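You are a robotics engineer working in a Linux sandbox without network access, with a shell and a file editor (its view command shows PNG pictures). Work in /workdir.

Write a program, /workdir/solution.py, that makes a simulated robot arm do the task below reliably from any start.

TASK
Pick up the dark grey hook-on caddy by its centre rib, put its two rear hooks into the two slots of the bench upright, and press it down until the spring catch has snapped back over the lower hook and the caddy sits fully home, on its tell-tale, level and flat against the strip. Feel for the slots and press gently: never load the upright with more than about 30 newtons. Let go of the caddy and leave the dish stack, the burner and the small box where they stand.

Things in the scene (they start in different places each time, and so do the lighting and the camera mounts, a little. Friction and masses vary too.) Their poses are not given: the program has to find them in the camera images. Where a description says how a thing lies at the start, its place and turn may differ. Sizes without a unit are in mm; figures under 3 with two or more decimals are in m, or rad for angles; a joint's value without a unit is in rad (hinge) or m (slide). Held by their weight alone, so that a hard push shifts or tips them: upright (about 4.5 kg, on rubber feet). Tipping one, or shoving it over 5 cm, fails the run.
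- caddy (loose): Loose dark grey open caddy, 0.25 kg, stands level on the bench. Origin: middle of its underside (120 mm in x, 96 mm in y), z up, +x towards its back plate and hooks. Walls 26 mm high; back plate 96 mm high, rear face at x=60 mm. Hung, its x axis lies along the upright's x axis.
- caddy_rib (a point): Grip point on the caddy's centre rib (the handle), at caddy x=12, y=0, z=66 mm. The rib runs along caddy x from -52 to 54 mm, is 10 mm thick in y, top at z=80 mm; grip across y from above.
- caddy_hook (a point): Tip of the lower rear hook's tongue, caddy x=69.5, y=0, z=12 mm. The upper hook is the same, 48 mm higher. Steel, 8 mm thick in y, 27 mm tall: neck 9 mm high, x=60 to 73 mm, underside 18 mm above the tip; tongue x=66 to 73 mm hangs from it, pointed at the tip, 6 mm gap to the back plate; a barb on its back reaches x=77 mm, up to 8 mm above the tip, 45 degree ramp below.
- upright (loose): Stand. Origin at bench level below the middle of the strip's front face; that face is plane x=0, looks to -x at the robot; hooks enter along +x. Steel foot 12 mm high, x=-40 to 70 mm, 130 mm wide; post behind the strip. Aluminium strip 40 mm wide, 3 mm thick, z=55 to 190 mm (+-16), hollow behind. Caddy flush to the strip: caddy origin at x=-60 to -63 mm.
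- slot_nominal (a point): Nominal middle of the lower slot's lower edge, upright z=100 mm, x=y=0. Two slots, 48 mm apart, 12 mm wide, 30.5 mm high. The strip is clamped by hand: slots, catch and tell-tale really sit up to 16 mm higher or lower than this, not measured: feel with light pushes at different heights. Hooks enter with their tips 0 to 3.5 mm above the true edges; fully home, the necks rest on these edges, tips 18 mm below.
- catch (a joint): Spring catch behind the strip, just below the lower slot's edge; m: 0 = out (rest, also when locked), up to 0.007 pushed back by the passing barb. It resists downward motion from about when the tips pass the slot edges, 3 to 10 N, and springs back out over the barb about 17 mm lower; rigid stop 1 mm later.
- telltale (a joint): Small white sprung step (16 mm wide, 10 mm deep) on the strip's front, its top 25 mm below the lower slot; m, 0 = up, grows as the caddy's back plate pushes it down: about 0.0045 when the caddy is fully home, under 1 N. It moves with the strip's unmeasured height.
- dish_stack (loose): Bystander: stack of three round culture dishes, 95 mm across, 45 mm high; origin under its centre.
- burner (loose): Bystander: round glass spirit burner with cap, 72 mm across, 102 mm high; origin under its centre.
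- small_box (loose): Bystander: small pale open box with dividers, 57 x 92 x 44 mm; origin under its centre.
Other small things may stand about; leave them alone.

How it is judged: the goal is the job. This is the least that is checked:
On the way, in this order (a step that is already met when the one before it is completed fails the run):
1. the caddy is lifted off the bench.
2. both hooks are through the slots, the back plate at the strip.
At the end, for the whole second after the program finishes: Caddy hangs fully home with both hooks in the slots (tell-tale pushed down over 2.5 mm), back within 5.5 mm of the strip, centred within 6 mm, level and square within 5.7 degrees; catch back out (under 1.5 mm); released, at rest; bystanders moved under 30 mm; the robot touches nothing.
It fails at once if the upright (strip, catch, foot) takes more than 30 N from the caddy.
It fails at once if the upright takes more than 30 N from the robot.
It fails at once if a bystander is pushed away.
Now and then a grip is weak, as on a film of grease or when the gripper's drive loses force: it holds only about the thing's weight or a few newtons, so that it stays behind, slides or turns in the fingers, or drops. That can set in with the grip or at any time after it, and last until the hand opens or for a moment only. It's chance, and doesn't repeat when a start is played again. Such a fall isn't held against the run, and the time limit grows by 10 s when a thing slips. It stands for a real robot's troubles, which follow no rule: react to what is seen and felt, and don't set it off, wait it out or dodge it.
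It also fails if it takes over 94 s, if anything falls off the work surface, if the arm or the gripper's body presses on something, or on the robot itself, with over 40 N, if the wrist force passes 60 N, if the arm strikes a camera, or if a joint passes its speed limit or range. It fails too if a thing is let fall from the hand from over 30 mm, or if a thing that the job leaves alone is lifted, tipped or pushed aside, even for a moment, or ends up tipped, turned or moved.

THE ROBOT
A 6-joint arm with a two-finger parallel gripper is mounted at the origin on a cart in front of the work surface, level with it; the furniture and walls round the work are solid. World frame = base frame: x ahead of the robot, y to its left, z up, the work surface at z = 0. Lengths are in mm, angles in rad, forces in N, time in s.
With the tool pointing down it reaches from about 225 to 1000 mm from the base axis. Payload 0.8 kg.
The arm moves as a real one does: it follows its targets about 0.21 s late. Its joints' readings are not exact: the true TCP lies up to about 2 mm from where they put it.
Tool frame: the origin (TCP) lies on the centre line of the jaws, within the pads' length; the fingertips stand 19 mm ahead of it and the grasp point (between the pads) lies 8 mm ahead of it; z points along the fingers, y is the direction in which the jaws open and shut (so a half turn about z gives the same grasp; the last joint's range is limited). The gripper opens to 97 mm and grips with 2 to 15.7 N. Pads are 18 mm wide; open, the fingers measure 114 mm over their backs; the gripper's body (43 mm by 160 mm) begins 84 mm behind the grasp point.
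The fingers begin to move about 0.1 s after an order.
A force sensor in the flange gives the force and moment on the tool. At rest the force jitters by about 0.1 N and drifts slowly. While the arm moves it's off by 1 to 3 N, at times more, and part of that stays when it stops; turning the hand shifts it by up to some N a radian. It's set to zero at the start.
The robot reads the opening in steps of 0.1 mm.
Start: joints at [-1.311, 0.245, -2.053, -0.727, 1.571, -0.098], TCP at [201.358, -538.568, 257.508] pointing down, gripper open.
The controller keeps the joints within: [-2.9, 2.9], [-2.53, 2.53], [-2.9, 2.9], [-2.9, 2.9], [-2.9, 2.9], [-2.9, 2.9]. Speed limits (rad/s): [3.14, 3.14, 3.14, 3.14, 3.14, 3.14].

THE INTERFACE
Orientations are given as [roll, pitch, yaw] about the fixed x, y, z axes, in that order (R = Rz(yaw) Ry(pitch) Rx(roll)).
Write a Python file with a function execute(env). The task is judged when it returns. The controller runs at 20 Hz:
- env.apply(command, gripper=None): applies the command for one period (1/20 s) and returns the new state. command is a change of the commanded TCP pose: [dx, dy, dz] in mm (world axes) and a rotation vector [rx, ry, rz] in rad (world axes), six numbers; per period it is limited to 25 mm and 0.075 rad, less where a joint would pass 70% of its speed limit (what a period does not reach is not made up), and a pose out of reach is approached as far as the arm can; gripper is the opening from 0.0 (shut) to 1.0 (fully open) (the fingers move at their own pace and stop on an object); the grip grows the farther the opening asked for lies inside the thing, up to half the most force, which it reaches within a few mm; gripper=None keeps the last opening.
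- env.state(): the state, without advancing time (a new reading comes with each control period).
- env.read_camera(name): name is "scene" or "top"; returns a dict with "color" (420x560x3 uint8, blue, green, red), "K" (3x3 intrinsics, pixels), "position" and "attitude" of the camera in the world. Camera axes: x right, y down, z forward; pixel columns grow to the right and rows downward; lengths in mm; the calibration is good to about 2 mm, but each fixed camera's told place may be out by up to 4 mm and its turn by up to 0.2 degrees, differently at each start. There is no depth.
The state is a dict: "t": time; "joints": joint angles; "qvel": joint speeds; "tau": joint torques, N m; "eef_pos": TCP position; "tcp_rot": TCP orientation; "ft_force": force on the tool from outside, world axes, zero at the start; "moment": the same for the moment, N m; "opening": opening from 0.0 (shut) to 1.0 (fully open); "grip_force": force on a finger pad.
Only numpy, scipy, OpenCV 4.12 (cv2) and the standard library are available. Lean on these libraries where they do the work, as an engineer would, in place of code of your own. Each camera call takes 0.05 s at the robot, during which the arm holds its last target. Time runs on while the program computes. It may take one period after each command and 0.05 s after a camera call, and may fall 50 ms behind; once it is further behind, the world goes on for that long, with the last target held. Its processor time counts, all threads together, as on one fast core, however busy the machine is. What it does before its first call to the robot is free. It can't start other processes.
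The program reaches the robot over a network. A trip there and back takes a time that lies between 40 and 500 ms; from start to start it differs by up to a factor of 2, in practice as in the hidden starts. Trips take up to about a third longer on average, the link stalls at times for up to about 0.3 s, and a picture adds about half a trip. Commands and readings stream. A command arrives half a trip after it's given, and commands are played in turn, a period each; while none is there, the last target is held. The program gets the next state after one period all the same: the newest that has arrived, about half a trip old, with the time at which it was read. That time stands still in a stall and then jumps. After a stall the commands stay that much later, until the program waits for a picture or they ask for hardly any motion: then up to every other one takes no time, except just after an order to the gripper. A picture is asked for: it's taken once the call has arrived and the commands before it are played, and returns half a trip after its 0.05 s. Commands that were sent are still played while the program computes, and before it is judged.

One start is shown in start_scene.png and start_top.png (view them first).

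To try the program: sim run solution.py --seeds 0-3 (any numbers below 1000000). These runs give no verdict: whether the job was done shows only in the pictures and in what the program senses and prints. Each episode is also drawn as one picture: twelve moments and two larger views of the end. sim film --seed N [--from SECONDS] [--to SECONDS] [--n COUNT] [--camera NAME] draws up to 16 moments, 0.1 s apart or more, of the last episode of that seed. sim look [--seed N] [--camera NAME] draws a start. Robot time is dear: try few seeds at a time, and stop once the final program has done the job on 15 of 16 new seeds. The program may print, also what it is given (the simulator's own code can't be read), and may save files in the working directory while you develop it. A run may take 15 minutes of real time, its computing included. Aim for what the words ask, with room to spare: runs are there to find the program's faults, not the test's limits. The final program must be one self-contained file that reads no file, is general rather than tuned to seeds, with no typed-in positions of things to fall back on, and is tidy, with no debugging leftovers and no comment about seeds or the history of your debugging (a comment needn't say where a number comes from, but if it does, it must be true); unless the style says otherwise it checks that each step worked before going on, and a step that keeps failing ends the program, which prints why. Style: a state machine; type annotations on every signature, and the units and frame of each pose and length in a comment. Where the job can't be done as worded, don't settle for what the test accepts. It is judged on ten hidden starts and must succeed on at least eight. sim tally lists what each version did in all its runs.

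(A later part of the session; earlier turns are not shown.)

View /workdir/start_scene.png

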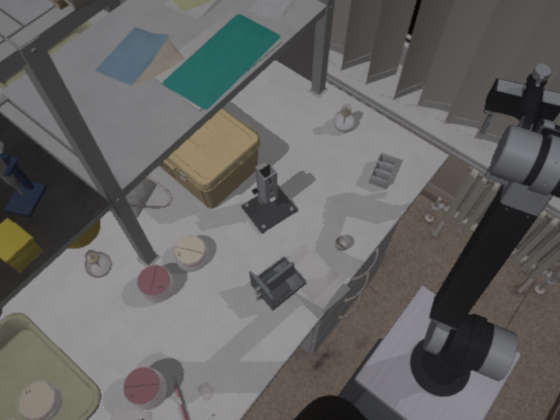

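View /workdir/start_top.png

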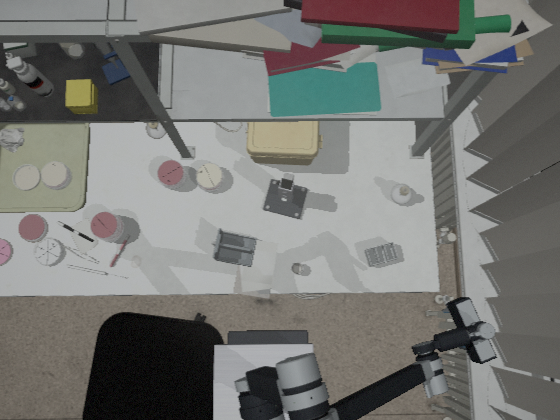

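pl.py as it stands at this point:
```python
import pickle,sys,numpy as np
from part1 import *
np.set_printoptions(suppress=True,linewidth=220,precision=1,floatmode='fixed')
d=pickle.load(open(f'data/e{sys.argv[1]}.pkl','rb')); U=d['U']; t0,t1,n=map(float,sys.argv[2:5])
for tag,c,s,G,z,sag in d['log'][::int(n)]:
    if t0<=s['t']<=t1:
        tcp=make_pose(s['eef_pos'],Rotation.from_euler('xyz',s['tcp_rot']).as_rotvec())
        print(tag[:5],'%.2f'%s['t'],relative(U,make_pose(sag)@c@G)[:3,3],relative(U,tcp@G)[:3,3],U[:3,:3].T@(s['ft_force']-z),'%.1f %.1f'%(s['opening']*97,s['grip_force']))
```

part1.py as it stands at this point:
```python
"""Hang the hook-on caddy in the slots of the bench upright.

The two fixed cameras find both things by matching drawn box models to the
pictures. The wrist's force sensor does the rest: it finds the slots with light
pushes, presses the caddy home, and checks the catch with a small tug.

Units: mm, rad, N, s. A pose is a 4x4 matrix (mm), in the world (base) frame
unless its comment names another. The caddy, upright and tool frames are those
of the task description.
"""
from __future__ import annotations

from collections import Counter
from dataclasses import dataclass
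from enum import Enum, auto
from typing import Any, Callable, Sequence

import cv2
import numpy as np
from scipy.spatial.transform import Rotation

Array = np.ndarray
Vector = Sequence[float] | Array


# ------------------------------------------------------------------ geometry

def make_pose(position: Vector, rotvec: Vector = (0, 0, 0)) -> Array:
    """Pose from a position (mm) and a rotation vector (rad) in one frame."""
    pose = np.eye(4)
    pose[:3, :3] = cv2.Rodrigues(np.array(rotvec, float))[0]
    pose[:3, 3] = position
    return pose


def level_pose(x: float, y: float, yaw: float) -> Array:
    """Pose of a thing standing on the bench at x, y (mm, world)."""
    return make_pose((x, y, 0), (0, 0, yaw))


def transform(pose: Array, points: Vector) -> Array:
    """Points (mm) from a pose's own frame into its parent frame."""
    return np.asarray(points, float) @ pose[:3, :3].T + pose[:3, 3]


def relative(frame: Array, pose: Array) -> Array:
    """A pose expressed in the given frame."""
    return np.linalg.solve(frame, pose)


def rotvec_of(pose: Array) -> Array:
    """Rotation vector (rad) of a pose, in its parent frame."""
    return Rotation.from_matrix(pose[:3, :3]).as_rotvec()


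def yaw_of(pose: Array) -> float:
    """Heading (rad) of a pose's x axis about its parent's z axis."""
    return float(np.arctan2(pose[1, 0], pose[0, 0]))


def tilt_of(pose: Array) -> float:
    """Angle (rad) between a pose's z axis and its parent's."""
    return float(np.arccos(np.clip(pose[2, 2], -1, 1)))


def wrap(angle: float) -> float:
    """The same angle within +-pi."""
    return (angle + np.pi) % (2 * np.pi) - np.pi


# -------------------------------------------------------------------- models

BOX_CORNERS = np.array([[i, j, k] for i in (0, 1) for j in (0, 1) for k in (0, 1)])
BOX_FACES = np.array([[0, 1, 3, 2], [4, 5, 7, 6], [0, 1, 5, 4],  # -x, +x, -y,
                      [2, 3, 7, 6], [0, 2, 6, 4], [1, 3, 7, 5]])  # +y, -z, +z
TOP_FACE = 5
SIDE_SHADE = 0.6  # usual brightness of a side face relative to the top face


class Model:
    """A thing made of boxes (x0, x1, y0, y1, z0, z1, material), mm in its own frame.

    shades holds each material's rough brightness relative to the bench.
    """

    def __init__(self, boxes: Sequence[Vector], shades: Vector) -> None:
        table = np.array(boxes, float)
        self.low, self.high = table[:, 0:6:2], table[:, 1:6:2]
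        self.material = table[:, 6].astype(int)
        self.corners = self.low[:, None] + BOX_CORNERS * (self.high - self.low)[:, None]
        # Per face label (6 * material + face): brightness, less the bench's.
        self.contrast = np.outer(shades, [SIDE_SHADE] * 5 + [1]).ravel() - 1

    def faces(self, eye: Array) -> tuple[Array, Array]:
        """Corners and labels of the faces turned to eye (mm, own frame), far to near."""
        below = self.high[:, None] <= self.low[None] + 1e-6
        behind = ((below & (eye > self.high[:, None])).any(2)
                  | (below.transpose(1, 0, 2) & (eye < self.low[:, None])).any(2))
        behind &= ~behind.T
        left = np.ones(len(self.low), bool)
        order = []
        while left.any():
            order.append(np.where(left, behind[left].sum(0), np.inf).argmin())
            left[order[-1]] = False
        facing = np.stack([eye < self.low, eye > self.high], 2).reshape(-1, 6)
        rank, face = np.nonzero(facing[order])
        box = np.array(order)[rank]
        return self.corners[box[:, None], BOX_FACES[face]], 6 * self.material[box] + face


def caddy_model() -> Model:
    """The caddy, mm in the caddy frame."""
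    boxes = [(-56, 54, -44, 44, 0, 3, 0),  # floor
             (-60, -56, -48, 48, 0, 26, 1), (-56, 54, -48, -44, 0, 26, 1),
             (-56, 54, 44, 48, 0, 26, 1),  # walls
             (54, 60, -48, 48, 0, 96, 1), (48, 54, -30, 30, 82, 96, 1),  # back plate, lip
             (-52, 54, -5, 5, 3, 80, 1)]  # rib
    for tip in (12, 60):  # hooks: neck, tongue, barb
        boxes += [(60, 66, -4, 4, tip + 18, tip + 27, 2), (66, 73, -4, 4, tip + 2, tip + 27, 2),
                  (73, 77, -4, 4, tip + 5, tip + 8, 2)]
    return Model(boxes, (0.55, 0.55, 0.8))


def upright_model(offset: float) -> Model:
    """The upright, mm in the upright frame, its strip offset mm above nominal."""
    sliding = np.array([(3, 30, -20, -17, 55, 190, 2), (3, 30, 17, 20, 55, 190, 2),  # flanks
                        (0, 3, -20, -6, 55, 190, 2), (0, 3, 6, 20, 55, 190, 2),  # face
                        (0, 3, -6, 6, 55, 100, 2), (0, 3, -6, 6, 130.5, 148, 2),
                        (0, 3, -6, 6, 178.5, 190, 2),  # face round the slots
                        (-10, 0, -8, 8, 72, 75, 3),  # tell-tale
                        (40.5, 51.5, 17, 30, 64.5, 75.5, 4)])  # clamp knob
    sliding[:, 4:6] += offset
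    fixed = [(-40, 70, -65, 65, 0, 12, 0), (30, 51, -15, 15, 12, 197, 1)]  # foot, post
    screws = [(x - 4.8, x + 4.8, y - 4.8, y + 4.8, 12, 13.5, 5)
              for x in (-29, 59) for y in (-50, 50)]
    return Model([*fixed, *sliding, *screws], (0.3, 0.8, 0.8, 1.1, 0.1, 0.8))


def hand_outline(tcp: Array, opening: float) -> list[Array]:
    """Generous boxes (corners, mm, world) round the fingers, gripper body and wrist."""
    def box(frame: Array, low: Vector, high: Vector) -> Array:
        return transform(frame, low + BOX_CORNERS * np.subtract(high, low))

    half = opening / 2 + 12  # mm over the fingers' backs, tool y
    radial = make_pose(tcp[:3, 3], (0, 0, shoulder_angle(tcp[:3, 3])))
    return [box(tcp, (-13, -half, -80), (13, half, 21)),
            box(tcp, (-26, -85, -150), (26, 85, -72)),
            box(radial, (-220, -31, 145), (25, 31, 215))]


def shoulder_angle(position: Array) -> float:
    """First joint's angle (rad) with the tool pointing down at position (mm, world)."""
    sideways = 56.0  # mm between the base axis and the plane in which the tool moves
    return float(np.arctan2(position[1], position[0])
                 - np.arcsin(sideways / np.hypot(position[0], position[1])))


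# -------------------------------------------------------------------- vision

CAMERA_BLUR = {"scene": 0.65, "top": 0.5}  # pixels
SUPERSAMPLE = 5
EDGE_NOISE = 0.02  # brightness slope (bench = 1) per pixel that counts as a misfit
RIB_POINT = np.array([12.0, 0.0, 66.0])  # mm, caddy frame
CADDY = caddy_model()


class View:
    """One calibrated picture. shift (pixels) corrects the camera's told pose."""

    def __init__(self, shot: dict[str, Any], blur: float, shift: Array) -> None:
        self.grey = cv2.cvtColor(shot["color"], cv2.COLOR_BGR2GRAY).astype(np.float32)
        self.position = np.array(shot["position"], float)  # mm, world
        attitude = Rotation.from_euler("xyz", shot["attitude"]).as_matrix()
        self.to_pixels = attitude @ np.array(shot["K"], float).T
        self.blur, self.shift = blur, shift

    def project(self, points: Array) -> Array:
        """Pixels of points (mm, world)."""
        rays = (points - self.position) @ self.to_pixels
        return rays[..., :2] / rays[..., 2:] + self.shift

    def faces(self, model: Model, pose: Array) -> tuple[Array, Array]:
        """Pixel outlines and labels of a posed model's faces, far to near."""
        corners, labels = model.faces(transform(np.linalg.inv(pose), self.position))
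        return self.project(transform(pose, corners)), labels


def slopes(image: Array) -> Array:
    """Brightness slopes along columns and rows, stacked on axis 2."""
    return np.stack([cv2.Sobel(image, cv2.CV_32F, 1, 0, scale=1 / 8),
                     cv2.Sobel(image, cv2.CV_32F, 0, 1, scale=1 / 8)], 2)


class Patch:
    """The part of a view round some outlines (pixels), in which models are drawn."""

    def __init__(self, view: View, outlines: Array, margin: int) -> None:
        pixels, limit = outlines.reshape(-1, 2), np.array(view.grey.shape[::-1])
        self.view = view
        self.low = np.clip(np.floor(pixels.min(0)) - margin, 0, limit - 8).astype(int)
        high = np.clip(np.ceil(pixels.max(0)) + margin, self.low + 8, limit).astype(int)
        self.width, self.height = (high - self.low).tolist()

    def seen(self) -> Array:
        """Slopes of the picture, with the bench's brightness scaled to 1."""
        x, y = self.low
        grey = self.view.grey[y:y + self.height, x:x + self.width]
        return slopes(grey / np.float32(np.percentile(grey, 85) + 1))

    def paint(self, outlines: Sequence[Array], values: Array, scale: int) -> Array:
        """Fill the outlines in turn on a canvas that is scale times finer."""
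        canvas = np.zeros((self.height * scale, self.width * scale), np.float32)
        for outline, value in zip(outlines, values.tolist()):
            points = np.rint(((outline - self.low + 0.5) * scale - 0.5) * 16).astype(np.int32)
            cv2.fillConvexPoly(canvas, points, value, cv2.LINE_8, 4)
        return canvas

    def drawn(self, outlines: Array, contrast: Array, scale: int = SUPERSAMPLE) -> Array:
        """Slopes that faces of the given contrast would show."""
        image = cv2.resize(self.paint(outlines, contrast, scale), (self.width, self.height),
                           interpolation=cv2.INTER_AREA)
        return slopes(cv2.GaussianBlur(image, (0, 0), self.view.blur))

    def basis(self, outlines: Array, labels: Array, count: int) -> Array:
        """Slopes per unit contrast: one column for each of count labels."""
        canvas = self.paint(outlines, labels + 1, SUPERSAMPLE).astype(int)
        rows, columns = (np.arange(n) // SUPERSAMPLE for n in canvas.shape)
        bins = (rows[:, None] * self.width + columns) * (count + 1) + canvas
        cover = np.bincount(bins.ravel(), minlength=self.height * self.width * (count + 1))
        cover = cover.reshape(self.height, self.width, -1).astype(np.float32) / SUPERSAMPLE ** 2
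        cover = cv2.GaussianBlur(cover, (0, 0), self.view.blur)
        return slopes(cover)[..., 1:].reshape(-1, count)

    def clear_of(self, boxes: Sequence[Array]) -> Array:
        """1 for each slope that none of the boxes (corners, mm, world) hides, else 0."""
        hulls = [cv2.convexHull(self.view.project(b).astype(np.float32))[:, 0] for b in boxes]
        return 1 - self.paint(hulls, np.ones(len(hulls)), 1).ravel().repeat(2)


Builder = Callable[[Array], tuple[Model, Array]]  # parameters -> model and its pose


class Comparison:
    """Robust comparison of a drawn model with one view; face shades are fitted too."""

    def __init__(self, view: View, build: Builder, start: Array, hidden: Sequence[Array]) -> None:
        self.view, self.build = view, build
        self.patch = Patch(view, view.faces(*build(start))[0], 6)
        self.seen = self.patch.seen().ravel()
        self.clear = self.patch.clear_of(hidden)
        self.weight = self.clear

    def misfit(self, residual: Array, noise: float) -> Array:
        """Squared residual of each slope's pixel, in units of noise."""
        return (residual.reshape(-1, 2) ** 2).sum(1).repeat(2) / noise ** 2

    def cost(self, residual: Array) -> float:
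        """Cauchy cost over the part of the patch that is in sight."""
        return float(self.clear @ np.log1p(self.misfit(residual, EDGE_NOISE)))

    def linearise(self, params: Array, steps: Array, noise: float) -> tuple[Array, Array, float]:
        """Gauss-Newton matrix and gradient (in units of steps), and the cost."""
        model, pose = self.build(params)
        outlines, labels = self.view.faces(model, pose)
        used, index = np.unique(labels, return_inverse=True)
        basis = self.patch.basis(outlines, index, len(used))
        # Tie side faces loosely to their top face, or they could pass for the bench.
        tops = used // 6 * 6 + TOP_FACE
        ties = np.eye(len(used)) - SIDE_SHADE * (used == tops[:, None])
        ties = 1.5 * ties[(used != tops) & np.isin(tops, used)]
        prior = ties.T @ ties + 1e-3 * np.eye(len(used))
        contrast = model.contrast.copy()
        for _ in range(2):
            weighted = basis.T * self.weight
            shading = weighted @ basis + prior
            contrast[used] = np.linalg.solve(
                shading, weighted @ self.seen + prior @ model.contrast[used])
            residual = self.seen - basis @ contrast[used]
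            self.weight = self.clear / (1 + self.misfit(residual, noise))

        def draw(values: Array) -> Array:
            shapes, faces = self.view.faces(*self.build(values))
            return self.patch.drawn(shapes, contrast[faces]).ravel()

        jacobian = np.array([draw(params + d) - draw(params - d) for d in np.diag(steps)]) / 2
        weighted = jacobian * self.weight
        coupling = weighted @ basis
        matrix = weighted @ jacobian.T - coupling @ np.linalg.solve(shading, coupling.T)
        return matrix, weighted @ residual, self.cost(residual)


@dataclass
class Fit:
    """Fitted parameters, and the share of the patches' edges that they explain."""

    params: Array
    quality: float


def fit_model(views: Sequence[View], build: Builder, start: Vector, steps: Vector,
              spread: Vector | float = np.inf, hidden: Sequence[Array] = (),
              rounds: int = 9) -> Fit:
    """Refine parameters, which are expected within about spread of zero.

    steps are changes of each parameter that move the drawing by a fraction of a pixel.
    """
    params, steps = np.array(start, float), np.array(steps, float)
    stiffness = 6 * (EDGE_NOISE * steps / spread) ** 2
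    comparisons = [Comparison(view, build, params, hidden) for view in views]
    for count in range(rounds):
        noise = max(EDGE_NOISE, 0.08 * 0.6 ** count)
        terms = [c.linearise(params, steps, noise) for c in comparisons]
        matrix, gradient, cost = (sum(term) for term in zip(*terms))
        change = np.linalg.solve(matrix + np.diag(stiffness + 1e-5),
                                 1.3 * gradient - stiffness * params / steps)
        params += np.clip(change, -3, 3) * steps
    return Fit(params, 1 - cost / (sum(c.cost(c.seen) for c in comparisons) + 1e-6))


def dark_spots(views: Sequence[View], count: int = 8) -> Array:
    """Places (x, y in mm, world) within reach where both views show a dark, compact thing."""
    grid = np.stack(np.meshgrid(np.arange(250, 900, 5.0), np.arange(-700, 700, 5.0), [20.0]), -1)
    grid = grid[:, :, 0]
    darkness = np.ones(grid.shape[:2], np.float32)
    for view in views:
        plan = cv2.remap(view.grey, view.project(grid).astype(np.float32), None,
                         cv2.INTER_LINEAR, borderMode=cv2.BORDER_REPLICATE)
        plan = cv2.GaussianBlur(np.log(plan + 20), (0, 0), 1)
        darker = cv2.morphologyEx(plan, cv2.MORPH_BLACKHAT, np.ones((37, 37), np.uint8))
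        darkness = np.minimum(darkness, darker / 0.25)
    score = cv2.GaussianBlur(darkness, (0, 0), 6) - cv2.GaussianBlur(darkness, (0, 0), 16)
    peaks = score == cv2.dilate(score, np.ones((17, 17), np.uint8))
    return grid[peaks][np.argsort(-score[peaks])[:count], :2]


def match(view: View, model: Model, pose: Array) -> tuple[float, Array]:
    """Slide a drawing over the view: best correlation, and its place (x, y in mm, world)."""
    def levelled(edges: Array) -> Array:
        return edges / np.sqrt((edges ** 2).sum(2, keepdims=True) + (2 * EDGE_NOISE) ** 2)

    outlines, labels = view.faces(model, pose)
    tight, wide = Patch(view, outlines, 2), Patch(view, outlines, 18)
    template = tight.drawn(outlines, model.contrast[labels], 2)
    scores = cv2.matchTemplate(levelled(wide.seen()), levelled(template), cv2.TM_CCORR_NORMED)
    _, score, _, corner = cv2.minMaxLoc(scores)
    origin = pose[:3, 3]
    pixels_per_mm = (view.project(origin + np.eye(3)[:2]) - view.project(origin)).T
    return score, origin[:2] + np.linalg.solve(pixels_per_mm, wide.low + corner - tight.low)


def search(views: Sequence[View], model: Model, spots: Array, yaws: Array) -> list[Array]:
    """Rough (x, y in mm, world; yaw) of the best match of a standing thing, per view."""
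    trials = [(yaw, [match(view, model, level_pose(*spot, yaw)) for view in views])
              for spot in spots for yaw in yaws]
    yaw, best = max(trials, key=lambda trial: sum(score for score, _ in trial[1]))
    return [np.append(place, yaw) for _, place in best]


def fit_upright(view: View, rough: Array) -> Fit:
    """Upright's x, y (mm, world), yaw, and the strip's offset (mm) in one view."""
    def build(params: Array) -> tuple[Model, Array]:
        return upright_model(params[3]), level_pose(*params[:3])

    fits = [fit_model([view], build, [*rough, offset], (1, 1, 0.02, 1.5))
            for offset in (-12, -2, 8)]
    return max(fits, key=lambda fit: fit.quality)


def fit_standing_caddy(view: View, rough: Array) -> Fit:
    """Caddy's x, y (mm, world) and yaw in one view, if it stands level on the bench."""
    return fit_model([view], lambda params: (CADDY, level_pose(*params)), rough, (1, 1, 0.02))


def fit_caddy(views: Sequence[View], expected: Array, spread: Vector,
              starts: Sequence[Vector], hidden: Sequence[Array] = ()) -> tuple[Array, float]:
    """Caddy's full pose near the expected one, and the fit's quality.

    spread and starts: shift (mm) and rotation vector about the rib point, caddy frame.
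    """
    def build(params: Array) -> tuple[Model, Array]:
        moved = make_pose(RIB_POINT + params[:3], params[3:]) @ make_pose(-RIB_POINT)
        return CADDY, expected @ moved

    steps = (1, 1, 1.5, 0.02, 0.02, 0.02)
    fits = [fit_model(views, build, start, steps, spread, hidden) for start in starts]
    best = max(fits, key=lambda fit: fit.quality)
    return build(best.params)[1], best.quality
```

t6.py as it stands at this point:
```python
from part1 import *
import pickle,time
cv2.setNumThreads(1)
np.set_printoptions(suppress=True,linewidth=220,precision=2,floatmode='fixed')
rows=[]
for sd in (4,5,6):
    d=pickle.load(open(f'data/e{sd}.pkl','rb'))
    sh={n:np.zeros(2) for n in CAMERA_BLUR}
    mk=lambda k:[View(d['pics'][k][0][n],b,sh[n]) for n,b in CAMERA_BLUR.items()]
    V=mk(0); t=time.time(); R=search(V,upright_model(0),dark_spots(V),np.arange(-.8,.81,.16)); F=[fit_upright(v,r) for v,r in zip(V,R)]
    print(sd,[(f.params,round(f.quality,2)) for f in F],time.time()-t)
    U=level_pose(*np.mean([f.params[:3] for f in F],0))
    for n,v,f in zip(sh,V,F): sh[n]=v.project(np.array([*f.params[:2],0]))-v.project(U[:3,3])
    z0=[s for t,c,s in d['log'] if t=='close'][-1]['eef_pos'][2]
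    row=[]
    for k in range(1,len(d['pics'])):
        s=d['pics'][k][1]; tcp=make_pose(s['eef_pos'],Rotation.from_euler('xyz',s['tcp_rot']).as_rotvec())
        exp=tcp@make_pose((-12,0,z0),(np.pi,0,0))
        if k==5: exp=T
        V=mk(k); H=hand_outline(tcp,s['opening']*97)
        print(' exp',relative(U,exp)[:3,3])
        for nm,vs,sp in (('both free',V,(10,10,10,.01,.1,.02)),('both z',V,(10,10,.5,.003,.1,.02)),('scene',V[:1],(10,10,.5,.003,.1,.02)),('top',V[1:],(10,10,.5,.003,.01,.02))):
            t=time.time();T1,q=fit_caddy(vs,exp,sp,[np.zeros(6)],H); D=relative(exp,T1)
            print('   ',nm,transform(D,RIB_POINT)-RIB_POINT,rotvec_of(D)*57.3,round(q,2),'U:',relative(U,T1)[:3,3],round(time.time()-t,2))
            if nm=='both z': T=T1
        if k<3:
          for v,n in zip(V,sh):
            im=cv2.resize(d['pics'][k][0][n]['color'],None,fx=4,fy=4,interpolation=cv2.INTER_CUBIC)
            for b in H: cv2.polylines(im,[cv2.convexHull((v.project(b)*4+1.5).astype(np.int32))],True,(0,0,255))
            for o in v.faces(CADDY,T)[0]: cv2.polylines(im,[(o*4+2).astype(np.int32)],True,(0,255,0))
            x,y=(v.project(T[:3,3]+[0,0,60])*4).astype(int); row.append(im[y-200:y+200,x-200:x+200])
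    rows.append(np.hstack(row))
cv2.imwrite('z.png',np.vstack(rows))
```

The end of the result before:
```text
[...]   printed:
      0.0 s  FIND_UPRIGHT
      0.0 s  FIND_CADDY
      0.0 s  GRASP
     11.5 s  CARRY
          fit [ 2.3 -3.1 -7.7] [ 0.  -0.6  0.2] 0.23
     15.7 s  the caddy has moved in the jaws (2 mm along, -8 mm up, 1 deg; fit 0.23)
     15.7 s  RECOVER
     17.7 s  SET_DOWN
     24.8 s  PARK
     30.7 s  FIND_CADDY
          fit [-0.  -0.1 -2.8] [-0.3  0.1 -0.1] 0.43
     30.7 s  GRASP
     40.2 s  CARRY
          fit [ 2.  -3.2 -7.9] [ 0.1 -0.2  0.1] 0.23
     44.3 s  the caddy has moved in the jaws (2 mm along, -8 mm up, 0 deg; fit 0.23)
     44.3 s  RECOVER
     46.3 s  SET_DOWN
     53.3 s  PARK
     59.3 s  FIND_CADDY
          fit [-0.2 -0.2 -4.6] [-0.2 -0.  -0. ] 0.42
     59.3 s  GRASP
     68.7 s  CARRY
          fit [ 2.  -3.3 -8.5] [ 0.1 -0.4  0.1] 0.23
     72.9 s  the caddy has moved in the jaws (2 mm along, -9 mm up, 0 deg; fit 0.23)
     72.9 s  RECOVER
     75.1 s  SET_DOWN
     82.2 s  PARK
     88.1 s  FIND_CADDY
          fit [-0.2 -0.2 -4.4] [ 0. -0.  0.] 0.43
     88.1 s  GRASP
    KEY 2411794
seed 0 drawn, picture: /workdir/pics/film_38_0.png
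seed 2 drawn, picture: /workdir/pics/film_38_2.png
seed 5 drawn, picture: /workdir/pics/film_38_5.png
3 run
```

```bash
cd /workdir; python3 pl.py 0 36 68 5; echo; python3 pl.py 2 17 43 6
```

```text
CARRY 36.15 [-130.5   35.4   98.5] [-159.9  126.8   97.1] [-17.0   0.9  -2.6] 10.0 7.8
CARRY 36.42 [-121.3    9.4   99.5] [-141.3   73.8  101.9] [-17.2   3.5  -3.2] 10.0 7.8
CARRY 36.67 [-118.0   -0.0   99.8] [-128.6   36.6  103.4] [-14.8   4.4  -3.1] 10.0 7.8
CARRY 36.92 [-118.0   -0.0   99.8] [-120.4   11.0  102.3] [-14.2   5.9  -2.9] 10.0 7.8
CARRY 37.16 [-118.0   -0.0   99.8] [-118.0    1.4  100.2] [-14.8   5.8  -1.9] 10.0 7.8
CARRY 37.38 [-118.0   -0.0   99.8] [-117.7    0.1   99.8] [-14.3   5.1  -2.1] 10.0 7.8
CARRY 37.66 [-118.0   -0.0   99.8] [-117.6   -0.2   99.7] [-14.3   4.9  -2.2] 10.0 7.8
FEEL 40.17 [-121.4    0.8   99.8] [-121.7    0.8   99.7] [0.1 0.5 0.1] 10.0 7.8
FEEL 40.38 [-108.9    0.6   99.8] [-121.7    0.8   99.7] [-0.1  0.2 -0.0] 10.0 7.8
FEEL 40.63 [-90.5   0.2  99.8] [-117.1   -0.1   99.8] [-0.8  0.5  0.4] 10.0 7.8
FEEL 40.90 [-81.0  -0.0  99.8] [-100.7   -2.3   99.7] [-0.5  0.4  0.1] 10.0 7.8
FEEL 41.13 [-81.0  -0.0  99.8] [-86.3  -0.9  99.7] [-0.3  0.8 -0.2] 10.0 7.8
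FEEL 41.41 [-81.0  -0.0  99.8] [-81.4  -0.1  99.7] [-0.3  0.9 -0.4] 10.0 7.8
FEEL 41.66 [-81.0  -0.0  99.8] [-81.0  -0.1  99.8] [-0.5  1.3 -0.6] 10.0 7.8
FEEL 41.92 [-81.0  -0.0  99.8] [-80.9  -0.1  99.8] [-0.5  0.9 -0.6] 10.0 7.8
FEEL 42.14 [-80.1  -0.0  99.8] [-80.9  -0.1  99.8] [-0.1  0.1 -0.1] 10.0 7.8
FEEL 42.42 [-79.0  -0.0  99.8] [-80.4  -0.2  99.8] [-0.1 -0.2  0.2] 10.0 7.8
FEEL 42.67 [-77.9  -0.0  99.8] [-79.4  -0.3  99.8] [ 0.4 -0.3  0.3] 10.0 7.8
FEEL 42.88 [-76.7  -0.0  99.8] [-78.4   0.0  99.8] [0.2 0.1 0.4] 10.0 7.8
FEEL 43.17 [-75.6  -0.0  99.8] [-77.1   0.0  99.8] [ 0.4 -0.2  0.4] 10.0 7.8
FEEL 43.40 [-74.5  -0.0  99.8] [-76.1  -0.1  99.8] [ 0.3 -0.2  0.3] 10.0 7.8
FEEL 43.67 [-73.4  -0.0  99.8] [-74.9  -0.1  99.8] [-0.1 -0.3  0.4] 10.0 7.8
FEEL 43.88 [-72.2  -0.0  99.8] [-74.0  -0.1  99.8] [ 0.1 -0.4  0.2] 10.0 7.8
FEEL 44.14 [-71.1  -0.0  99.8] [-72.8  -0.1  99.8] [ 0.1 -0.2  0.1] 10.0 7.8
FEEL 44.40 [-70.0  -0.0  99.8] [-71.8  -0.1  99.8] [-0.2 -0.6 -0.1] 10.0 7.8
FEEL 44.65 [-68.9  -0.0  99.8] [-70.7  -0.1  99.8] [ 0.0 -0.9  0.2] 10.0 7.8
FEEL 44.92 [-67.7  -0.0  99.8] [-69.5  -0.1  99.8] [ 0.0 -0.2  0.0] 10.0 7.8
FEEL 45.17 [-66.6  -0.0  99.8] [-68.4  -0.1  99.8] [ 0.1 -0.9 -0.2] 10.0 7.8
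FEEL 45.42 [-65.5  -0.0  99.8] [-67.3  -0.1  99.8] [-0.1 -0.7 -0.0] 10.0 7.8
FEEL 45.56 [-64.4  -0.0  99.8] [-66.6  -0.1  99.8] [-0.1 -1.0  0.1] 10.0 7.8
FEEL 45.90 [-63.2  -0.0  99.8] [-65.1  -0.1  99.8] [-0.0 -0.2  0.2] 10.0 7.8
FEEL 46.17 [-62.1  -0.0  99.8] [-63.8  -0.1  99.8] [-0.0 -0.5  0.4] 10.0 7.8
FEEL 46.41 [-61.0  -0.0  99.8] [-62.8  -0.1  99.8] [-0.3 -0.3 -0.1] 10.0 7.8
FEEL 46.65 [-59.9  -0.0  99.8] [-61.7  -0.1  99.8] [-0.1 -0.5  0.6] 10.0 7.8
FEEL 46.91 [-58.7  -0.0  99.8] [-60.9  -0.1  99.6] [-1.2 -0.2  0.7] 10.0 7.8
FEEL 47.10 [-58.1  -0.0  99.8] [-60.7   0.0  99.2] [-3.4  0.2  0.9] 10.0 7.9
FEEL 47.38 [-58.1  -0.0  99.8] [-60.7   0.1  98.5] [-7.6  0.1  2.4] 10.0 7.9
FEEL 47.67 [-58.1  -0.0  99.8] [-60.7   0.1  98.2] [-8.0 -0.4  2.1] 10.0 7.9
FEEL 47.92 [-59.6  -0.0  99.8] [-60.7   0.1  98.2] [-8.2 -0.5  2.1] 10.0 7.9
FEEL 48.14 [-61.9   0.0  99.8] [-60.7   0.1  98.2] [-8.4 -0.4  2.2] 10.0 7.9
FEEL 48.40 [-61.9   0.0  99.8] [-60.7   0.1  98.2] [-8.1 -0.2  2.2] 10.0 7.9
PRESS 49.63 [-61.9   0.0  99.6] [-60.7   0.1  98.2] [-8.1 -0.4  2.2] 10.0 7.9
PRESS 49.85 [-61.9   0.0  98.6] [-60.7   0.1  98.2] [-8.0 -0.3  2.3] 10.0 7.9
PRESS 50.13 [-61.9   0.0  97.6] [-60.6   0.1  98.2] [-8.5  0.1  1.8] 10.0 7.9
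PRESS 50.37 [-61.9   0.0  96.6] [-60.6   0.0  98.1] [-8.7 -0.1  2.3] 10.0 7.9
PRESS 50.62 [-61.9   0.0  95.6] [-60.5   0.0  98.1] [-8.8  0.1  1.8] 10.0 7.9
PRESS 50.88 [-61.9   0.0  94.6] [-60.4  -0.0  97.5] [-9.6 -0.1  2.1] 10.0 7.9
PRESS 51.12 [-61.9   0.0  93.6] [-60.4  -0.0  96.5] [-10.0  -0.8   3.0] 10.0 7.9
PRESS 51.38 [-61.9   0.0  92.6] [-60.3  -0.0  96.1] [-13.0  -0.1   6.7] 10.0 7.9
PRESS 51.63 [-61.9   0.0  91.6] [-60.2  -0.1  95.5] [-13.5   0.2   7.9] 10.0 7.9
PRESS 51.88 [-61.9   0.0  90.6] [-60.3  -0.1  94.5] [-13.6  -0.5   8.1] 10.0 7.9
PRESS 52.13 [-61.9   0.0  89.6] [-60.2  -0.1  93.5] [-14.3  -0.9   8.6] 10.0 7.9
PRESS 52.38 [-61.9   0.0  88.6] [-60.2  -0.1  92.6] [-14.3  -0.9   8.1] 10.0 7.9
PRESS 52.58 [-61.9   0.0  87.6] [-60.3  -0.1  91.5] [-12.1  -0.7   6.1] 10.0 7.9
PRESS 52.85 [-61.9   0.0  86.6] [-60.4  -0.0  89.9] [-9.5 -0.5  3.5] 10.0 7.9
PRESS 53.13 [-61.9   0.0  85.6] [-60.6   0.0  88.4] [-9.0 -0.4  2.6] 10.0 7.8
PRESS 53.38 [-61.9   0.0  84.6] [-60.6   0.0  87.4] [-9.3 -0.1  2.3] 10.0 7.8
PRESS 53.59 [-61.9   0.0  83.6] [-60.6   0.0  86.5] [-9.0 -0.3  1.8] 10.0 7.8
PRESS 53.88 [-61.9   0.0  82.7] [-61.0   0.1  84.6] [-8.4 -0.5 -0.1] 10.0 7.9
PRESS 54.10 [-61.9   0.0  82.0] [-60.8   0.1  84.1] [-8.0 -0.3  0.5] 10.0 7.8
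PRESS 54.38 [-61.9   0.0  81.2] [-60.4   0.0  83.3] [-7.5  0.0  0.3] 10.0 7.8
PRESS 54.63 [-61.9   0.0  80.5] [-60.2  -0.0  82.9] [-8.8 -0.0  2.6] 10.0 7.9
PRESS 54.88 [-61.9   0.0  79.7] [-59.9  -0.0  82.4] [-8.7  0.0  2.8] 10.0 7.8
PRESS 55.12 [-61.9   0.0  79.0] [-59.8  -0.1  81.8] [-8.9 -0.1  2.7] 10.0 7.9
PRESS 55.38 [-61.9   0.0  78.2] [-59.8  -0.1  81.0] [-8.7  0.4  2.4] 10.0 7.9
PRESS 55.62 [-61.9   0.0  77.5] [-59.5  -0.1  80.5] [-8.5 -0.1  3.5] 10.0 7.9
PRESS 55.89 [-61.9   0.0  76.7] [-59.3  -0.1  80.3] [-11.5   0.8   7.9] 10.0 7.9
CHECK 56.13 [-61.9   0.0  76.8] [-59.1  -0.1  80.2] [-13.5   1.0  10.6] 10.0 7.8
CHECK 56.34 [-61.9   0.0  77.8] [-58.6  -0.2  80.1] [-12.7   1.4  10.8] 10.0 7.8
CHECK 56.62 [-61.9   0.0  78.8] [-58.6  -0.2  80.0] [-12.1   1.4  10.9] 10.0 7.8
CHECK 56.86 [-61.9   0.0  79.8] [-58.6  -0.2  80.0] [-12.4   1.1  10.9] 10.0 7.8
CHECK 57.14 [-61.9   0.0  80.8] [-58.7  -0.2  80.0] [-10.7   1.0  12.1] 10.0 7.8
CHECK 57.38 [-61.9   0.0  81.8] [-58.8  -0.2  80.0] [-8.8  0.5 12.4] 10.0 7.9
CHECK 57.62 [-61.9   0.0  82.8] [-59.1  -0.2  79.8] [-5.2 -0.8  9.7] 10.0 7.9
CHECK 57.89 [-61.9   0.0  83.4] [-59.8  -0.1  79.4] [-3.1 -1.0  7.5] 10.0 7.9
CHECK 58.11 [-61.9   0.0  83.4] [-60.8   0.2  80.7] [-2.0 -0.1  0.5] 10.0 7.8
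CHECK 58.36 [-61.9   0.0  84.4] [-60.0   0.2  83.6] [-0.2 -0.0 -0.9] 10.0 7.9
CHECK 58.62 [-61.9   0.0  85.4] [-60.2   0.2  84.4] [ 4.1 -0.4 -4.4] 10.0 7.9
CHECK 58.87 [-61.9   0.0  84.6] [-60.4   0.3  84.8] [ 8.7 -0.0 -7.9] 10.0 7.9
CHECK 59.11 [-61.9   0.0  83.6] [-60.4   0.4  85.3] [ 6.8 -0.4 -6.1] 10.0 7.9
CHECK 59.37 [-61.9   0.0  82.6] [-60.4   0.4  85.3] [ 7.0 -0.0 -6.0] 10.0 7.9
CHECK 59.63 [-61.9   0.0  81.8] [-60.4   0.4  85.3] [ 6.7 -0.2 -6.0] 10.0 7.9
CHECK 59.86 [-61.9   0.0  81.8] [-60.3   0.4  85.3] [ 6.8 -0.2 -6.4] 10.0 7.9
CHECK 60.12 [-61.9   0.0  81.8] [-60.3   0.3  85.3] [ 6.8 -0.4 -6.8] 10.0 7.9
CHECK 60.38 [-61.9   0.0  81.8] [-60.3   0.3  85.3] [ 7.0 -0.4 -6.7] 10.0 7.9
CHECK 60.62 [-61.9   0.0  81.8] [-60.3   0.3  85.3] [ 7.1 -0.2 -6.7] 10.0 7.9
CHECK 60.88 [-61.9   0.0  81.8] [-60.3   0.3  85.3] [ 6.9 -0.5 -6.6] 10.0 7.9
CHECK 61.13 [-61.9   0.0  81.8] [-60.3   0.3  85.3] [ 7.1 -0.5 -6.8] 10.0 7.9
CHECK 61.35 [-61.9   0.0  81.8] [-60.3   0.3  85.3] [ 7.2 -0.3 -6.6] 10.0 7.9
CHECK 61.63 [-61.9   0.0  81.8] [-60.3   0.3  85.3] [ 7.0 -0.2 -6.6] 10.0 7.9
CHECK 61.88 [-61.9   0.0  81.8] [-60.3   0.3  85.3] [ 7.0 -0.4 -6.7] 10.0 7.9
CHECK 62.12 [-61.9   0.0  81.8] [-60.3   0.4  85.3] [ 7.1 -0.2 -6.7] 10.0 7.9
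CHECK 62.27 [-61.9   0.0  81.8] [-60.3   0.3  85.3] [ 7.1 -0.3 -6.5] 10.0 7.9
CHECK 62.62 [-61.9   0.0  81.8] [-60.3   0.3  85.3] [ 7.1 -0.3 -6.4] 10.0 7.9
CHECK 62.88 [-61.9   0.0  81.8] [-60.3   0.3  85.3] [ 7.1 -0.4 -6.7] 10.0 7.9
CHECK 63.12 [-61.9   0.0  81.8] [-60.3   0.4  85.3] [ 7.0 -0.4 -6.5] 10.0 7.9
CHECK 63.37 [-61.9   0.0  81.8] [-60.3   0.3  85.3] [ 7.0 -0.2 -6.4] 10.0 7.9
CHECK 63.62 [-61.9   0.0  81.8] [-60.3   0.3  85.3] [ 7.2 -0.5 -6.5] 10.0 7.9
CHECK 63.86 [-61.9   0.0  81.8] [-60.3   0.3  85.3] [ 7.1 -0.5 -6.7] 10.0 7.9
CHECK 64.12 [-61.9   0.0  81.8] [-60.3   0.3  85.3] [ 6.9 -0.4 -6.7] 10.0 7.9
CHECK 64.38 [-61.9   0.0  81.8] [-60.3   0.3  85.3] [ 7.1 -0.2 -6.5] 10.0 7.9
CHECK 64.63 [-61.9   0.0  81.8] [-60.3   0.3  85.3] [ 7.0 -0.4 -6.6] 10.0 7.9
RELEA 64.88 [-60.8   0.4  85.4] [-60.3   0.4  85.3] [ 7.1 -0.3 -6.6] 10.0 7.9
RELEA 65.12 [-60.8   0.4  85.4] [-61.3   0.5  84.9] [ 0.5 -0.3  2.3] 23.8 0.0
RELEA 65.38 [-60.8   0.4  85.4] [-62.0   0.6  84.5] [0.3 0.1 2.5] 54.0 0.0
RELEA 65.57 [-60.8   0.4  86.6] [-62.1   0.6  84.5] [ 0.2 -0.0  2.6] 54.9 0.0
RELEA 65.87 [-60.8   0.4 120.6] [-61.1   0.4  85.1] [ 0.5 -0.6  2.7] 55.1 0.0
RELEA 66.13 [-60.8   0.4 171.0] [-61.6   0.5  91.5] [0.2 0.3 1.2] 55.1 0.0
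RELEA 66.38 [-60.8   0.4 196.8] [-60.5   0.3 129.4] [-0.4 -0.1  1.5] 55.1 0.0
RELEA 66.63 [-60.8   0.4 196.8] [-59.7   0.2 175.6] [0.7 0.4 2.4] 55.1 0.0
RELEA 66.88 [-60.8   0.4 196.8] [-60.2   0.2 194.6] [ 0.1 -0.0  2.3] 55.1 0.0
RELEA 67.13 [-60.8   0.4 196.8] [-60.9   0.3 195.9] [0.6 0.1 2.2] 55.1 0.0
RELEA 67.36 [-60.8   0.4 196.8] [-60.7   0.3 196.5] [ 0.3 -0.4  2.6] 55.1 0.0

FEEL 17.39 [-115.1    5.8   90.3] [-115.5    5.8   90.2] [-0.1  0.0  0.0] 10.0 7.8
FEEL 17.69 [-98.3   2.9  90.3] [-114.7    5.6   90.3] [-0.2 -0.2  0.1] 10.0 7.8
FEEL 17.97 [-81.5   0.1  90.3] [-105.5    2.7   90.2] [-0.4 -0.3  0.0] 10.0 7.8
FEEL 18.29 [-81.0   0.0  90.3] [-85.9  -0.5  90.3] [-0.0 -0.1  0.1] 10.0 7.8
FEEL 18.57 [-81.0   0.0  90.3] [-81.4  -0.0  90.3] [-0.6 -0.1 -0.4] 10.0 7.8
FEEL 18.88 [-81.0   0.0  90.3] [-80.9   0.0  90.3] [-0.4 -0.3 -0.3] 10.0 7.8
FEEL 19.18 [-80.6   0.0  90.3] [-80.8   0.0  90.3] [-0.2  0.0 -0.1] 10.0 7.8
FEEL 19.48 [-79.2   0.0  90.3] [-80.6  -0.0  90.3] [-0.2  0.2 -0.3] 10.0 7.8
FEEL 19.79 [-77.9   0.0  90.3] [-79.5  -0.1  90.3] [-0.0  0.1  0.2] 10.0 7.8
FEEL 20.08 [-76.5   0.0  90.3] [-78.1   0.1  90.3] [-0.0 -0.3 -0.5] 10.0 7.8
FEEL 20.38 [-75.2   0.0  90.3] [-76.9   0.0  90.3] [-0.9 -0.5 -0.0] 10.0 7.8
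FEEL 20.68 [-74.3   0.0  90.3] [-76.5   0.0  90.0] [-5.9 -0.2  3.5] 10.0 7.8
FEEL 20.99 [-74.3   0.0  90.3] [-76.5   0.1  89.5] [-9.6 -0.6  6.2] 10.0 7.9
FEEL 21.29 [-79.0   0.0  90.3] [-76.5   0.1  89.5] [-9.7 -0.3  6.5] 10.0 7.8
FEEL 22.40 [-81.6  -0.0  91.3] [-81.5   0.5  90.3] [ 0.7 -0.7  0.3] 10.0 7.8
FEEL 22.72 [-81.0   0.0  92.8] [-81.5  -0.0  90.9] [ 0.6 -0.5 -0.0] 10.0 7.8
FEEL 23.02 [-81.0   0.0  92.8] [-82.8   0.4  91.6] [ 0.3 -0.3  0.5] 10.0 7.8
FEEL 23.31 [-81.0   0.0  92.8] [-82.7   0.4  91.7] [ 0.1 -0.4  0.5] 10.0 7.8
FEEL 23.63 [-81.0  -0.0  92.3] [-81.0  -0.2  92.7] [-0.1 -0.4  0.1] 10.0 7.8
FEEL 23.92 [-79.7  -0.0  92.3] [-80.6  -0.3  92.9] [-0.2 -0.4  0.5] 10.0 7.8
FEEL 24.23 [-78.3  -0.0  92.3] [-79.0  -0.8  93.9] [0.7 0.3 0.3] 10.0 7.8
FEEL 24.52 [-77.0  -0.0  92.3] [-77.5  -1.2  94.7] [ 0.1 -0.2 -0.3] 10.0 7.8
FEEL 24.82 [-75.6  -0.0  92.3] [-76.4  -0.5  93.5] [-0.3 -0.3 -0.3] 10.0 7.8
FEEL 25.06 [-74.3  -0.0  92.3] [-75.4  -0.0  92.9] [ 0.2 -0.4 -0.4] 10.0 7.8
FEEL 25.43 [-72.9  -0.0  92.3] [-73.9  -0.1  92.8] [-0.2 -0.2 -0.6] 10.0 7.8
FEEL 25.73 [-71.6  -0.0  92.3] [-72.8  -0.1  92.8] [-0.3 -0.3 -0.4] 10.0 7.8
FEEL 26.02 [-70.2  -0.0  92.3] [-71.4  -0.1  92.8] [ 0.5 -0.0 -0.0] 10.0 7.8
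FEEL 26.32 [-68.9  -0.0  92.3] [-70.1  -0.1  92.8] [-0.3 -0.5 -0.4] 10.0 7.8
FEEL 26.62 [-67.5  -0.0  92.3] [-68.7  -0.1  92.8] [ 0.0 -1.1 -0.4] 10.0 7.8
FEEL 26.92 [-66.2  -0.0  92.3] [-67.4  -0.1  92.8] [-0.4 -0.9 -0.1] 10.0 7.8
FEEL 27.22 [-64.8  -0.0  92.3] [-66.1  -0.1  92.8] [-0.0 -0.3 -0.7] 10.0 7.8
FEEL 27.52 [-63.5  -0.0  92.3] [-64.7  -0.1  92.8] [-0.1 -0.9 -0.3] 10.0 7.8
FEEL 27.82 [-62.1  -0.0  92.3] [-63.4  -0.1  92.8] [ 0.2 -0.2 -0.2] 10.0 7.8
FEEL 28.08 [-60.8  -0.0  92.3] [-62.7  -0.0  92.5] [-1.3  0.2  0.1] 10.0 7.9
FEEL 28.36 [-60.1  -0.0  92.3] [-62.6   0.1  91.9] [-5.6  0.1  1.2] 10.0 7.9
FEEL 28.71 [-60.1  -0.0  92.3] [-62.6   0.3  91.1] [-7.7 -0.5  2.0] 10.0 7.9
FEEL 29.02 [-60.3  -0.0  92.4] [-62.6   0.3  91.0] [-8.2 -0.1  2.1] 10.0 7.9
FEEL 29.32 [-63.8   0.0  92.8] [-62.6   0.3  91.0] [-8.2 -0.1  2.0] 10.0 7.9
FEEL 29.62 [-63.8   0.0  92.8] [-62.6   0.3  91.0] [-8.1 -0.1  2.0] 10.0 7.9
PRESS 30.91 [-63.8   0.0  92.2] [-62.6   0.3  91.0] [-8.3 -0.3  2.1] 10.0 7.9
PRESS 31.23 [-63.8   0.0  91.0] [-62.6   0.3  91.0] [-8.1 -0.3  2.0] 10.0 7.9
PRESS 31.52 [-63.8   0.0  89.8] [-62.5   0.3  91.0] [-9.3  0.4  0.9] 10.0 7.9
PRESS 31.82 [-63.8   0.0  88.6] [-62.4   0.3  91.0] [-8.6  0.2 -0.0] 10.0 7.9
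PRESS 32.12 [-63.8   0.0  87.4] [-62.3   0.1  90.1] [-10.9   0.1   1.8] 10.0 7.9
PRESS 32.42 [-63.8   0.0  86.2] [-62.2  -0.0  89.3] [-14.0   0.7   7.4] 10.0 7.9
PRESS 32.73 [-63.8   0.0  85.0] [-62.1  -0.2  88.3] [-14.6   0.4   8.0] 10.0 7.8
PRESS 33.02 [-63.8   0.0  83.8] [-62.1  -0.3  87.2] [-15.2   0.2   8.8] 10.0 7.8
PRESS 33.32 [-63.8   0.0  82.6] [-62.1  -0.4  86.1] [-15.7   0.2   9.1] 10.0 7.8
PRESS 33.62 [-63.8   0.0  81.4] [-62.2  -0.4  84.6] [-13.6  -0.4   6.3] 10.0 7.8
PRESS 33.92 [-63.8   0.0  80.2] [-62.2  -0.3  83.0] [-11.7  -0.5   3.3] 10.0 7.8
PRESS 34.23 [-63.8   0.0  79.0] [-62.4  -0.3  81.5] [-10.1  -0.5   1.8] 10.0 7.8
PRESS 34.47 [-63.8   0.0  77.8] [-62.4  -0.3  80.6] [-10.0  -0.1   1.8] 10.0 7.8
PRESS 34.83 [-63.8   0.0  76.6] [-62.5  -0.2  79.0] [-9.8 -0.6  0.7] 10.0 7.8
PRESS 35.12 [-63.8   0.0  75.6] [-62.7  -0.1  77.4] [-9.6  0.1 -1.1] 10.0 7.8
PRESS 35.42 [-63.8   0.0  74.7] [-62.4  -0.2  76.6] [-8.8  0.1 -0.6] 10.0 7.9
PRESS 35.72 [-63.8   0.0  73.8] [-62.1  -0.3  76.0] [-9.4  0.0  1.2] 10.0 7.8
PRESS 36.00 [-63.8   0.0  72.9] [-61.7  -0.3  75.4] [-9.0  0.7  1.9] 10.0 7.9
PRESS 36.33 [-63.8   0.0  72.0] [-61.5  -0.4  74.6] [-9.9  0.6  2.3] 10.0 7.9
PRESS 36.61 [-63.8   0.0  71.1] [-61.5  -0.4  73.8] [-9.8 -0.1  2.3] 10.0 7.9
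PRESS 36.92 [-63.8   0.0  70.2] [-61.3  -0.5  73.5] [-13.9   1.4   9.7] 10.0 7.8
CHECK 37.20 [-63.8   0.0  70.9] [-60.7  -0.6  73.2] [-13.5   2.1  11.6] 10.0 7.8
CHECK 37.52 [-63.8   0.0  72.1] [-60.4  -0.6  73.1] [-13.2   2.8  12.7] 10.0 7.8
CHECK 37.78 [-63.8   0.0  73.3] [-60.4  -0.6  73.1] [-13.3   2.8  12.7] 10.0 7.8
CHECK 38.12 [-63.8   0.0  74.5] [-60.5  -0.6  73.0] [-11.2   1.8  13.1] 10.0 7.8
CHECK 38.40 [-63.8   0.0  75.7] [-60.7  -0.6  72.9] [-7.0  0.6 11.5] 10.0 7.9
CHECK 38.71 [-63.8   0.0  76.5] [-61.5  -0.4  72.5] [-3.1 -1.1  6.5] 10.0 7.9
CHECK 39.01 [-63.8   0.0  77.1] [-61.6   0.4  75.5] [ 0.3  0.5 -1.8] 10.0 7.8
CHECK 39.33 [-63.8   0.0  78.3] [-61.6   0.4  77.7] [ 1.5 -0.7 -4.1] 10.0 7.9
CHECK 39.63 [-63.8   0.0  77.7] [-61.7   0.7  78.6] [ 7.5 -1.1 -9.1] 10.0 7.9
CHECK 39.92 [-63.8   0.0  76.5] [-61.7   0.7  79.0] [ 5.5 -0.8 -6.6] 10.0 7.8
CHECK 40.21 [-63.8   0.0  75.5] [-61.7   0.7  79.0] [ 5.4 -0.9 -6.5] 10.0 7.8
CHECK 40.52 [-63.8   0.0  75.5] [-61.4   0.6  79.1] [ 4.2 -0.6 -7.4] 10.0 7.8
CHECK 40.82 [-63.8   0.0  74.9] [-61.5   0.6  77.6] [ 1.9  0.0 -0.7] 10.0 7.8
CHECK 41.12 [-63.8   0.0  73.7] [-62.1  -0.1  76.2] [2.3 0.2 0.5] 10.0 7.8
CHECK 41.42 [-63.8   0.0  72.5] [-62.8  -0.1  74.6] [ 2.0 -0.1  0.4] 10.0 7.9
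CHECK 41.70 [-63.8   0.0  71.3] [-63.2  -0.2  73.4] [0.2 0.2 2.5] 10.0 7.8
CHECK 41.98 [-63.8   0.0  70.1] [-63.0  -0.2  72.3] [-0.8  0.2  2.5] 10.0 7.9
RELEA 42.32 [-63.4  -0.2  71.7] [-63.2  -0.3  71.1] [-5.6  0.5  9.9] 10.0 7.9
RELEA 42.61 [-63.4  -0.2  71.7] [-63.1  -0.2  70.9] [ 0.6 -0.8  3.6] 20.3 0.0
RELEA 42.93 [-63.4  -0.2  71.7] [-64.3   0.1  70.3] [-0.2 -0.7  2.5] 54.6 0.0
```

```bash
cd /workdir; export OMP_NUM_THREADS=1 OPENBLAS_NUM_THREADS=1; python3 - <<'E'
s=open('part1.py').read()
s=s.replace('''              rounds: int = 9) -> Fit:''','''              rounds: range = range(9)) -> Fit:''')
s=s.replace("for count in range(rounds):","for count in rounds:")
s=s.replace('''    steps are changes of each parameter that move the drawing by a fraction of a pixel.
''','''    steps are changes of each parameter that move the drawing by a fraction of a pixel.
    Early rounds tolerate larger misfits than later ones.
''')
s=s.replace('''    fits = [fit_model(views, build, start, steps, spread, hidden) for start in starts]
    best = max(fits, key=lambda fit: fit.quality)
''','''    trials = [fit_model(views, build, start, steps, spread, hidden, range(4)) for start in starts]
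    best = max(trials, key=lambda fit: fit.quality)
    best = fit_model(views, build, best.params, steps, spread, hidden, range(2, 9))
''')
open('part1.py','w').write(s)
E
cat > t7.py <<'E'
from part1 import *
import pickle,time,sys
cv2.setNumThreads(1)
np.set_printoptions(suppress=True,linewidth=220,precision=1,floatmode='fixed')
SP=(10, 4, 10, 0.005, 0.1, 0.005)
ST=[(0,0,0,0,0,0),(-7,0,0,0,0,0),(7,0,0,0,0,0),(0,5,0,0,0,0),(0,-5,0,0,0,0),(0,0,-18,0,0,0),(0,0,0,0,.14,0),(0,0,0,0,-.14,0)]
sd=sys.argv[1]
d=pickle.load(open(f'data/e{sd}.pkl','rb')); P=d['pics']
for k in range(0,len(P),2):
    if P[k][3] not in('CARRY','FEEL'): continue
    V=[View(P[k+i][1],CAMERA_BLUR[P[k+i][0]],d['shifts'][P[k+i][0]]) for i in (0,1)]
    s=P[k][2]; tcp=make_pose(s['eef_pos'],Rotation.from_euler('xyz',s['tcp_rot']).as_rotvec()); H=hand_outline(tcp,10)
    print(sd,P[k][3])
    for p in ((0,0,0,0),(0,0,-8,0),(0,0,-16,0),(0,0,-24,0),(-10,0,0,0),(0,0,0,.08),(0,0,0,-.2),(0,0,0,.5),(-30,20,0,0),(0,150,0,0)):
        exp=tcp@P[k][4]@np.linalg.inv(make_pose(RIB_POINT+p[:3],(0,p[3],0))@make_pose(-RIB_POINT))
        t=time.time();T,q=fit_caddy(V,exp,SP,ST,H);D=relative(exp,T)
        print('   ',p,transform(D,RIB_POINT)-RIB_POINT,(rotvec_of(D)*57.3)[1].round(1),round(q,2),round(time.time()-t,2))
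    if sd=='5':break
E
for s in 0 2 5; do python3 t7.py $s > o$s.txt & done; wait; cat o0.txt o2.txt o5.txt
```

```text
0 CARRY
    (0, 0, 0, 0) [-5.5  1.7  1.9] -1.2 0.14 0.79
    (0, 0, -8, 0) [-5.6  1.6 -6.0] -1.2 0.14 0.8
    (0, 0, -16, 0) [ -6.0   2.0 -13.2] -1.6 0.15 0.78
    (0, 0, -24, 0) [ -5.4   1.6 -22.5] -1.1 0.14 0.8
    (-10, 0, 0, 0) [-13.9   1.2  -0.5] 0.0 0.13 0.77
    (0, 0, 0, 0.08) [-5.6  2.0  3.0] 3.4 0.14 0.78
    (0, 0, 0, -0.2) [-4.6  1.3 -0.4] -12.0 0.14 0.82
    (0, 0, 0, 0.5) [ 2.6  1.7 13.1] 8.4 -0.01 0.74
    (-30, 20, 0, 0) [-3.3 -1.4  6.9] -12.6 -0.14 0.77
    (0, 150, 0, 0) [-0.9 -0.5 -1.5] 5.6 -0.23 0.77
0 FEEL
    (0, 0, 0, 0) [ 0.1  0.5 -0.4] -0.5 0.1 0.71
    (0, 0, -8, 0) [-0.2  0.4 -8.1] -0.8 0.1 0.71
    (0, 0, -16, 0) [  0.0   0.5 -16.2] -0.6 0.1 0.71
    (0, 0, -24, 0) [ -0.3   0.6 -23.7] -0.8 0.1 0.7
    (-10, 0, 0, 0) [-9.9  0.5 -0.5] -0.5 0.1 0.72
    (0, 0, 0, 0.08) [-0.1  0.7 -0.1] 4.1 0.09 0.69
    (0, 0, 0, -0.2) [-0.5  0.7  0.4] -12.3 0.1 0.65
    (0, 0, 0, 0.5) [-0.1 -0.1  3.6] 5.3 -0.05 0.65
    (-30, 20, 0, 0) [-8.5  0.9 -8.0] -11.9 -0.22 0.74
    (0, 150, 0, 0) [ 0.1 -5.6 -3.8] 5.9 -0.21 0.74
2 CARRY
    (0, 0, 0, 0) [ 3.2  6.0 -0.6] 0.8 0.14 0.78
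    (0, 0, -8, 0) [ 3.1  6.0 -8.5] 0.8 0.14 0.77
    (0, 0, -16, 0) [  3.0   6.2 -16.1] 0.7 0.14 0.77
    (0, 0, -24, 0) [ -2.6   6.8 -11.7] -3.7 0.06 0.78
    (-10, 0, 0, 0) [-6.5  6.0 -1.1] 1.1 0.14 0.76
    (0, 0, 0, 0.08) [ 3.4  5.7 -1.7] 5.4 0.13 0.77
    (0, 0, 0, -0.2) [ 3.6  6.0 -0.3] -10.4 0.14 0.78
    (0, 0, 0, 0.5) [2.1 5.9 8.7] 13.0 -0.0 0.73
    (-30, 20, 0, 0) [-2.9 -0.3 10.2] -9.5 -0.07 0.76
    (0, 150, 0, 0) [-2.6 -2.4 -2.8] -7.9 -0.15 0.74
2 FEEL
    (0, 0, 0, 0) [-0.9  2.6  4.1] -1.0 0.1 0.73
    (0, 0, -8, 0) [ 0.1  1.6 -7.7] -1.7 0.1 0.75
    (0, 0, -16, 0) [  0.3   2.1 -14.4] -0.3 0.1 0.76
    (0, 0, -24, 0) [ -1.0   2.7 -19.1] -0.7 0.09 0.75
    (-10, 0, 0, 0) [-9.0  1.0 -1.3] -1.0 0.1 0.76
    (0, 0, 0, 0.08) [0.2 2.1 1.5] 3.8 0.1 0.74
    (0, 0, 0, -0.2) [-0.5  2.2  2.0] -12.2 0.1 0.69
    (0, 0, 0, 0.5) [-0.7  3.2 16.9] 11.3 0.01 0.71
    (-30, 20, 0, 0) [-2.5  0.5  5.1] -11.2 -0.1 0.8
    (0, 150, 0, 0) [1.9 2.8 0.1] -9.0 -0.19 0.78
2 FEEL
    (0, 0, 0, 0) [ 1.5  1.1 -1.9] -0.8 0.11 0.73
    (0, 0, -8, 0) [  1.2   0.9 -10.3] -1.6 0.11 0.72
    (0, 0, -16, 0) [  1.3   1.2 -18.0] -1.2 0.11 0.74
    (0, 0, -24, 0) [  0.2   1.8 -24.0] -1.8 0.11 0.7
    (-10, 0, 0, 0) [-8.4  1.1 -2.2] -0.9 0.11 0.69
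    (0, 0, 0, 0.08) [ 1.1  0.8 -2.8] 3.1 0.11 0.69
    (0, 0, 0, -0.2) [-0.3  2.2  1.3] -13.1 0.1 0.71
    (0, 0, 0, 0.5) [-3.0  2.2 14.8] 9.1 -0.0 0.66
    (-30, 20, 0, 0) [-3.8 -0.6  6.4] -11.9 -0.11 0.7
    (0, 150, 0, 0) [ 1.3  3.1 -1.9] 14.8 -0.21 0.67
5 CARRY
    (0, 0, 0, 0) [ 2.9 -3.3 -9.2] -0.3 0.23 0.75
    (0, 0, -8, 0) [  2.4  -2.5 -14.4] -0.0 0.22 0.75
    (0, 0, -16, 0) [-0.5  1.3 -9.3] -0.2 0.22 0.74
    (0, 0, -24, 0) [ -0.8   1.4 -17.1] -0.5 0.22 0.78
    (-10, 0, 0, 0) [-7.3 -2.8 -8.2] -0.2 0.23 0.74
    (0, 0, 0, 0.08) [  2.1  -3.6 -10.5] 4.1 0.23 0.76
    (0, 0, 0, -0.2) [-1.5  0.9  5.2] -11.9 0.21 0.79
    (0, 0, 0, 0.5) [ 2.9 -2.7 -7.0] 20.4 0.04 0.74
    (-30, 20, 0, 0) [-1.6  1.3  0.7] -8.8 -0.09 0.74
    (0, 150, 0, 0) [-5.1  2.6 -4.8] -2.9 -0.3 0.68
```

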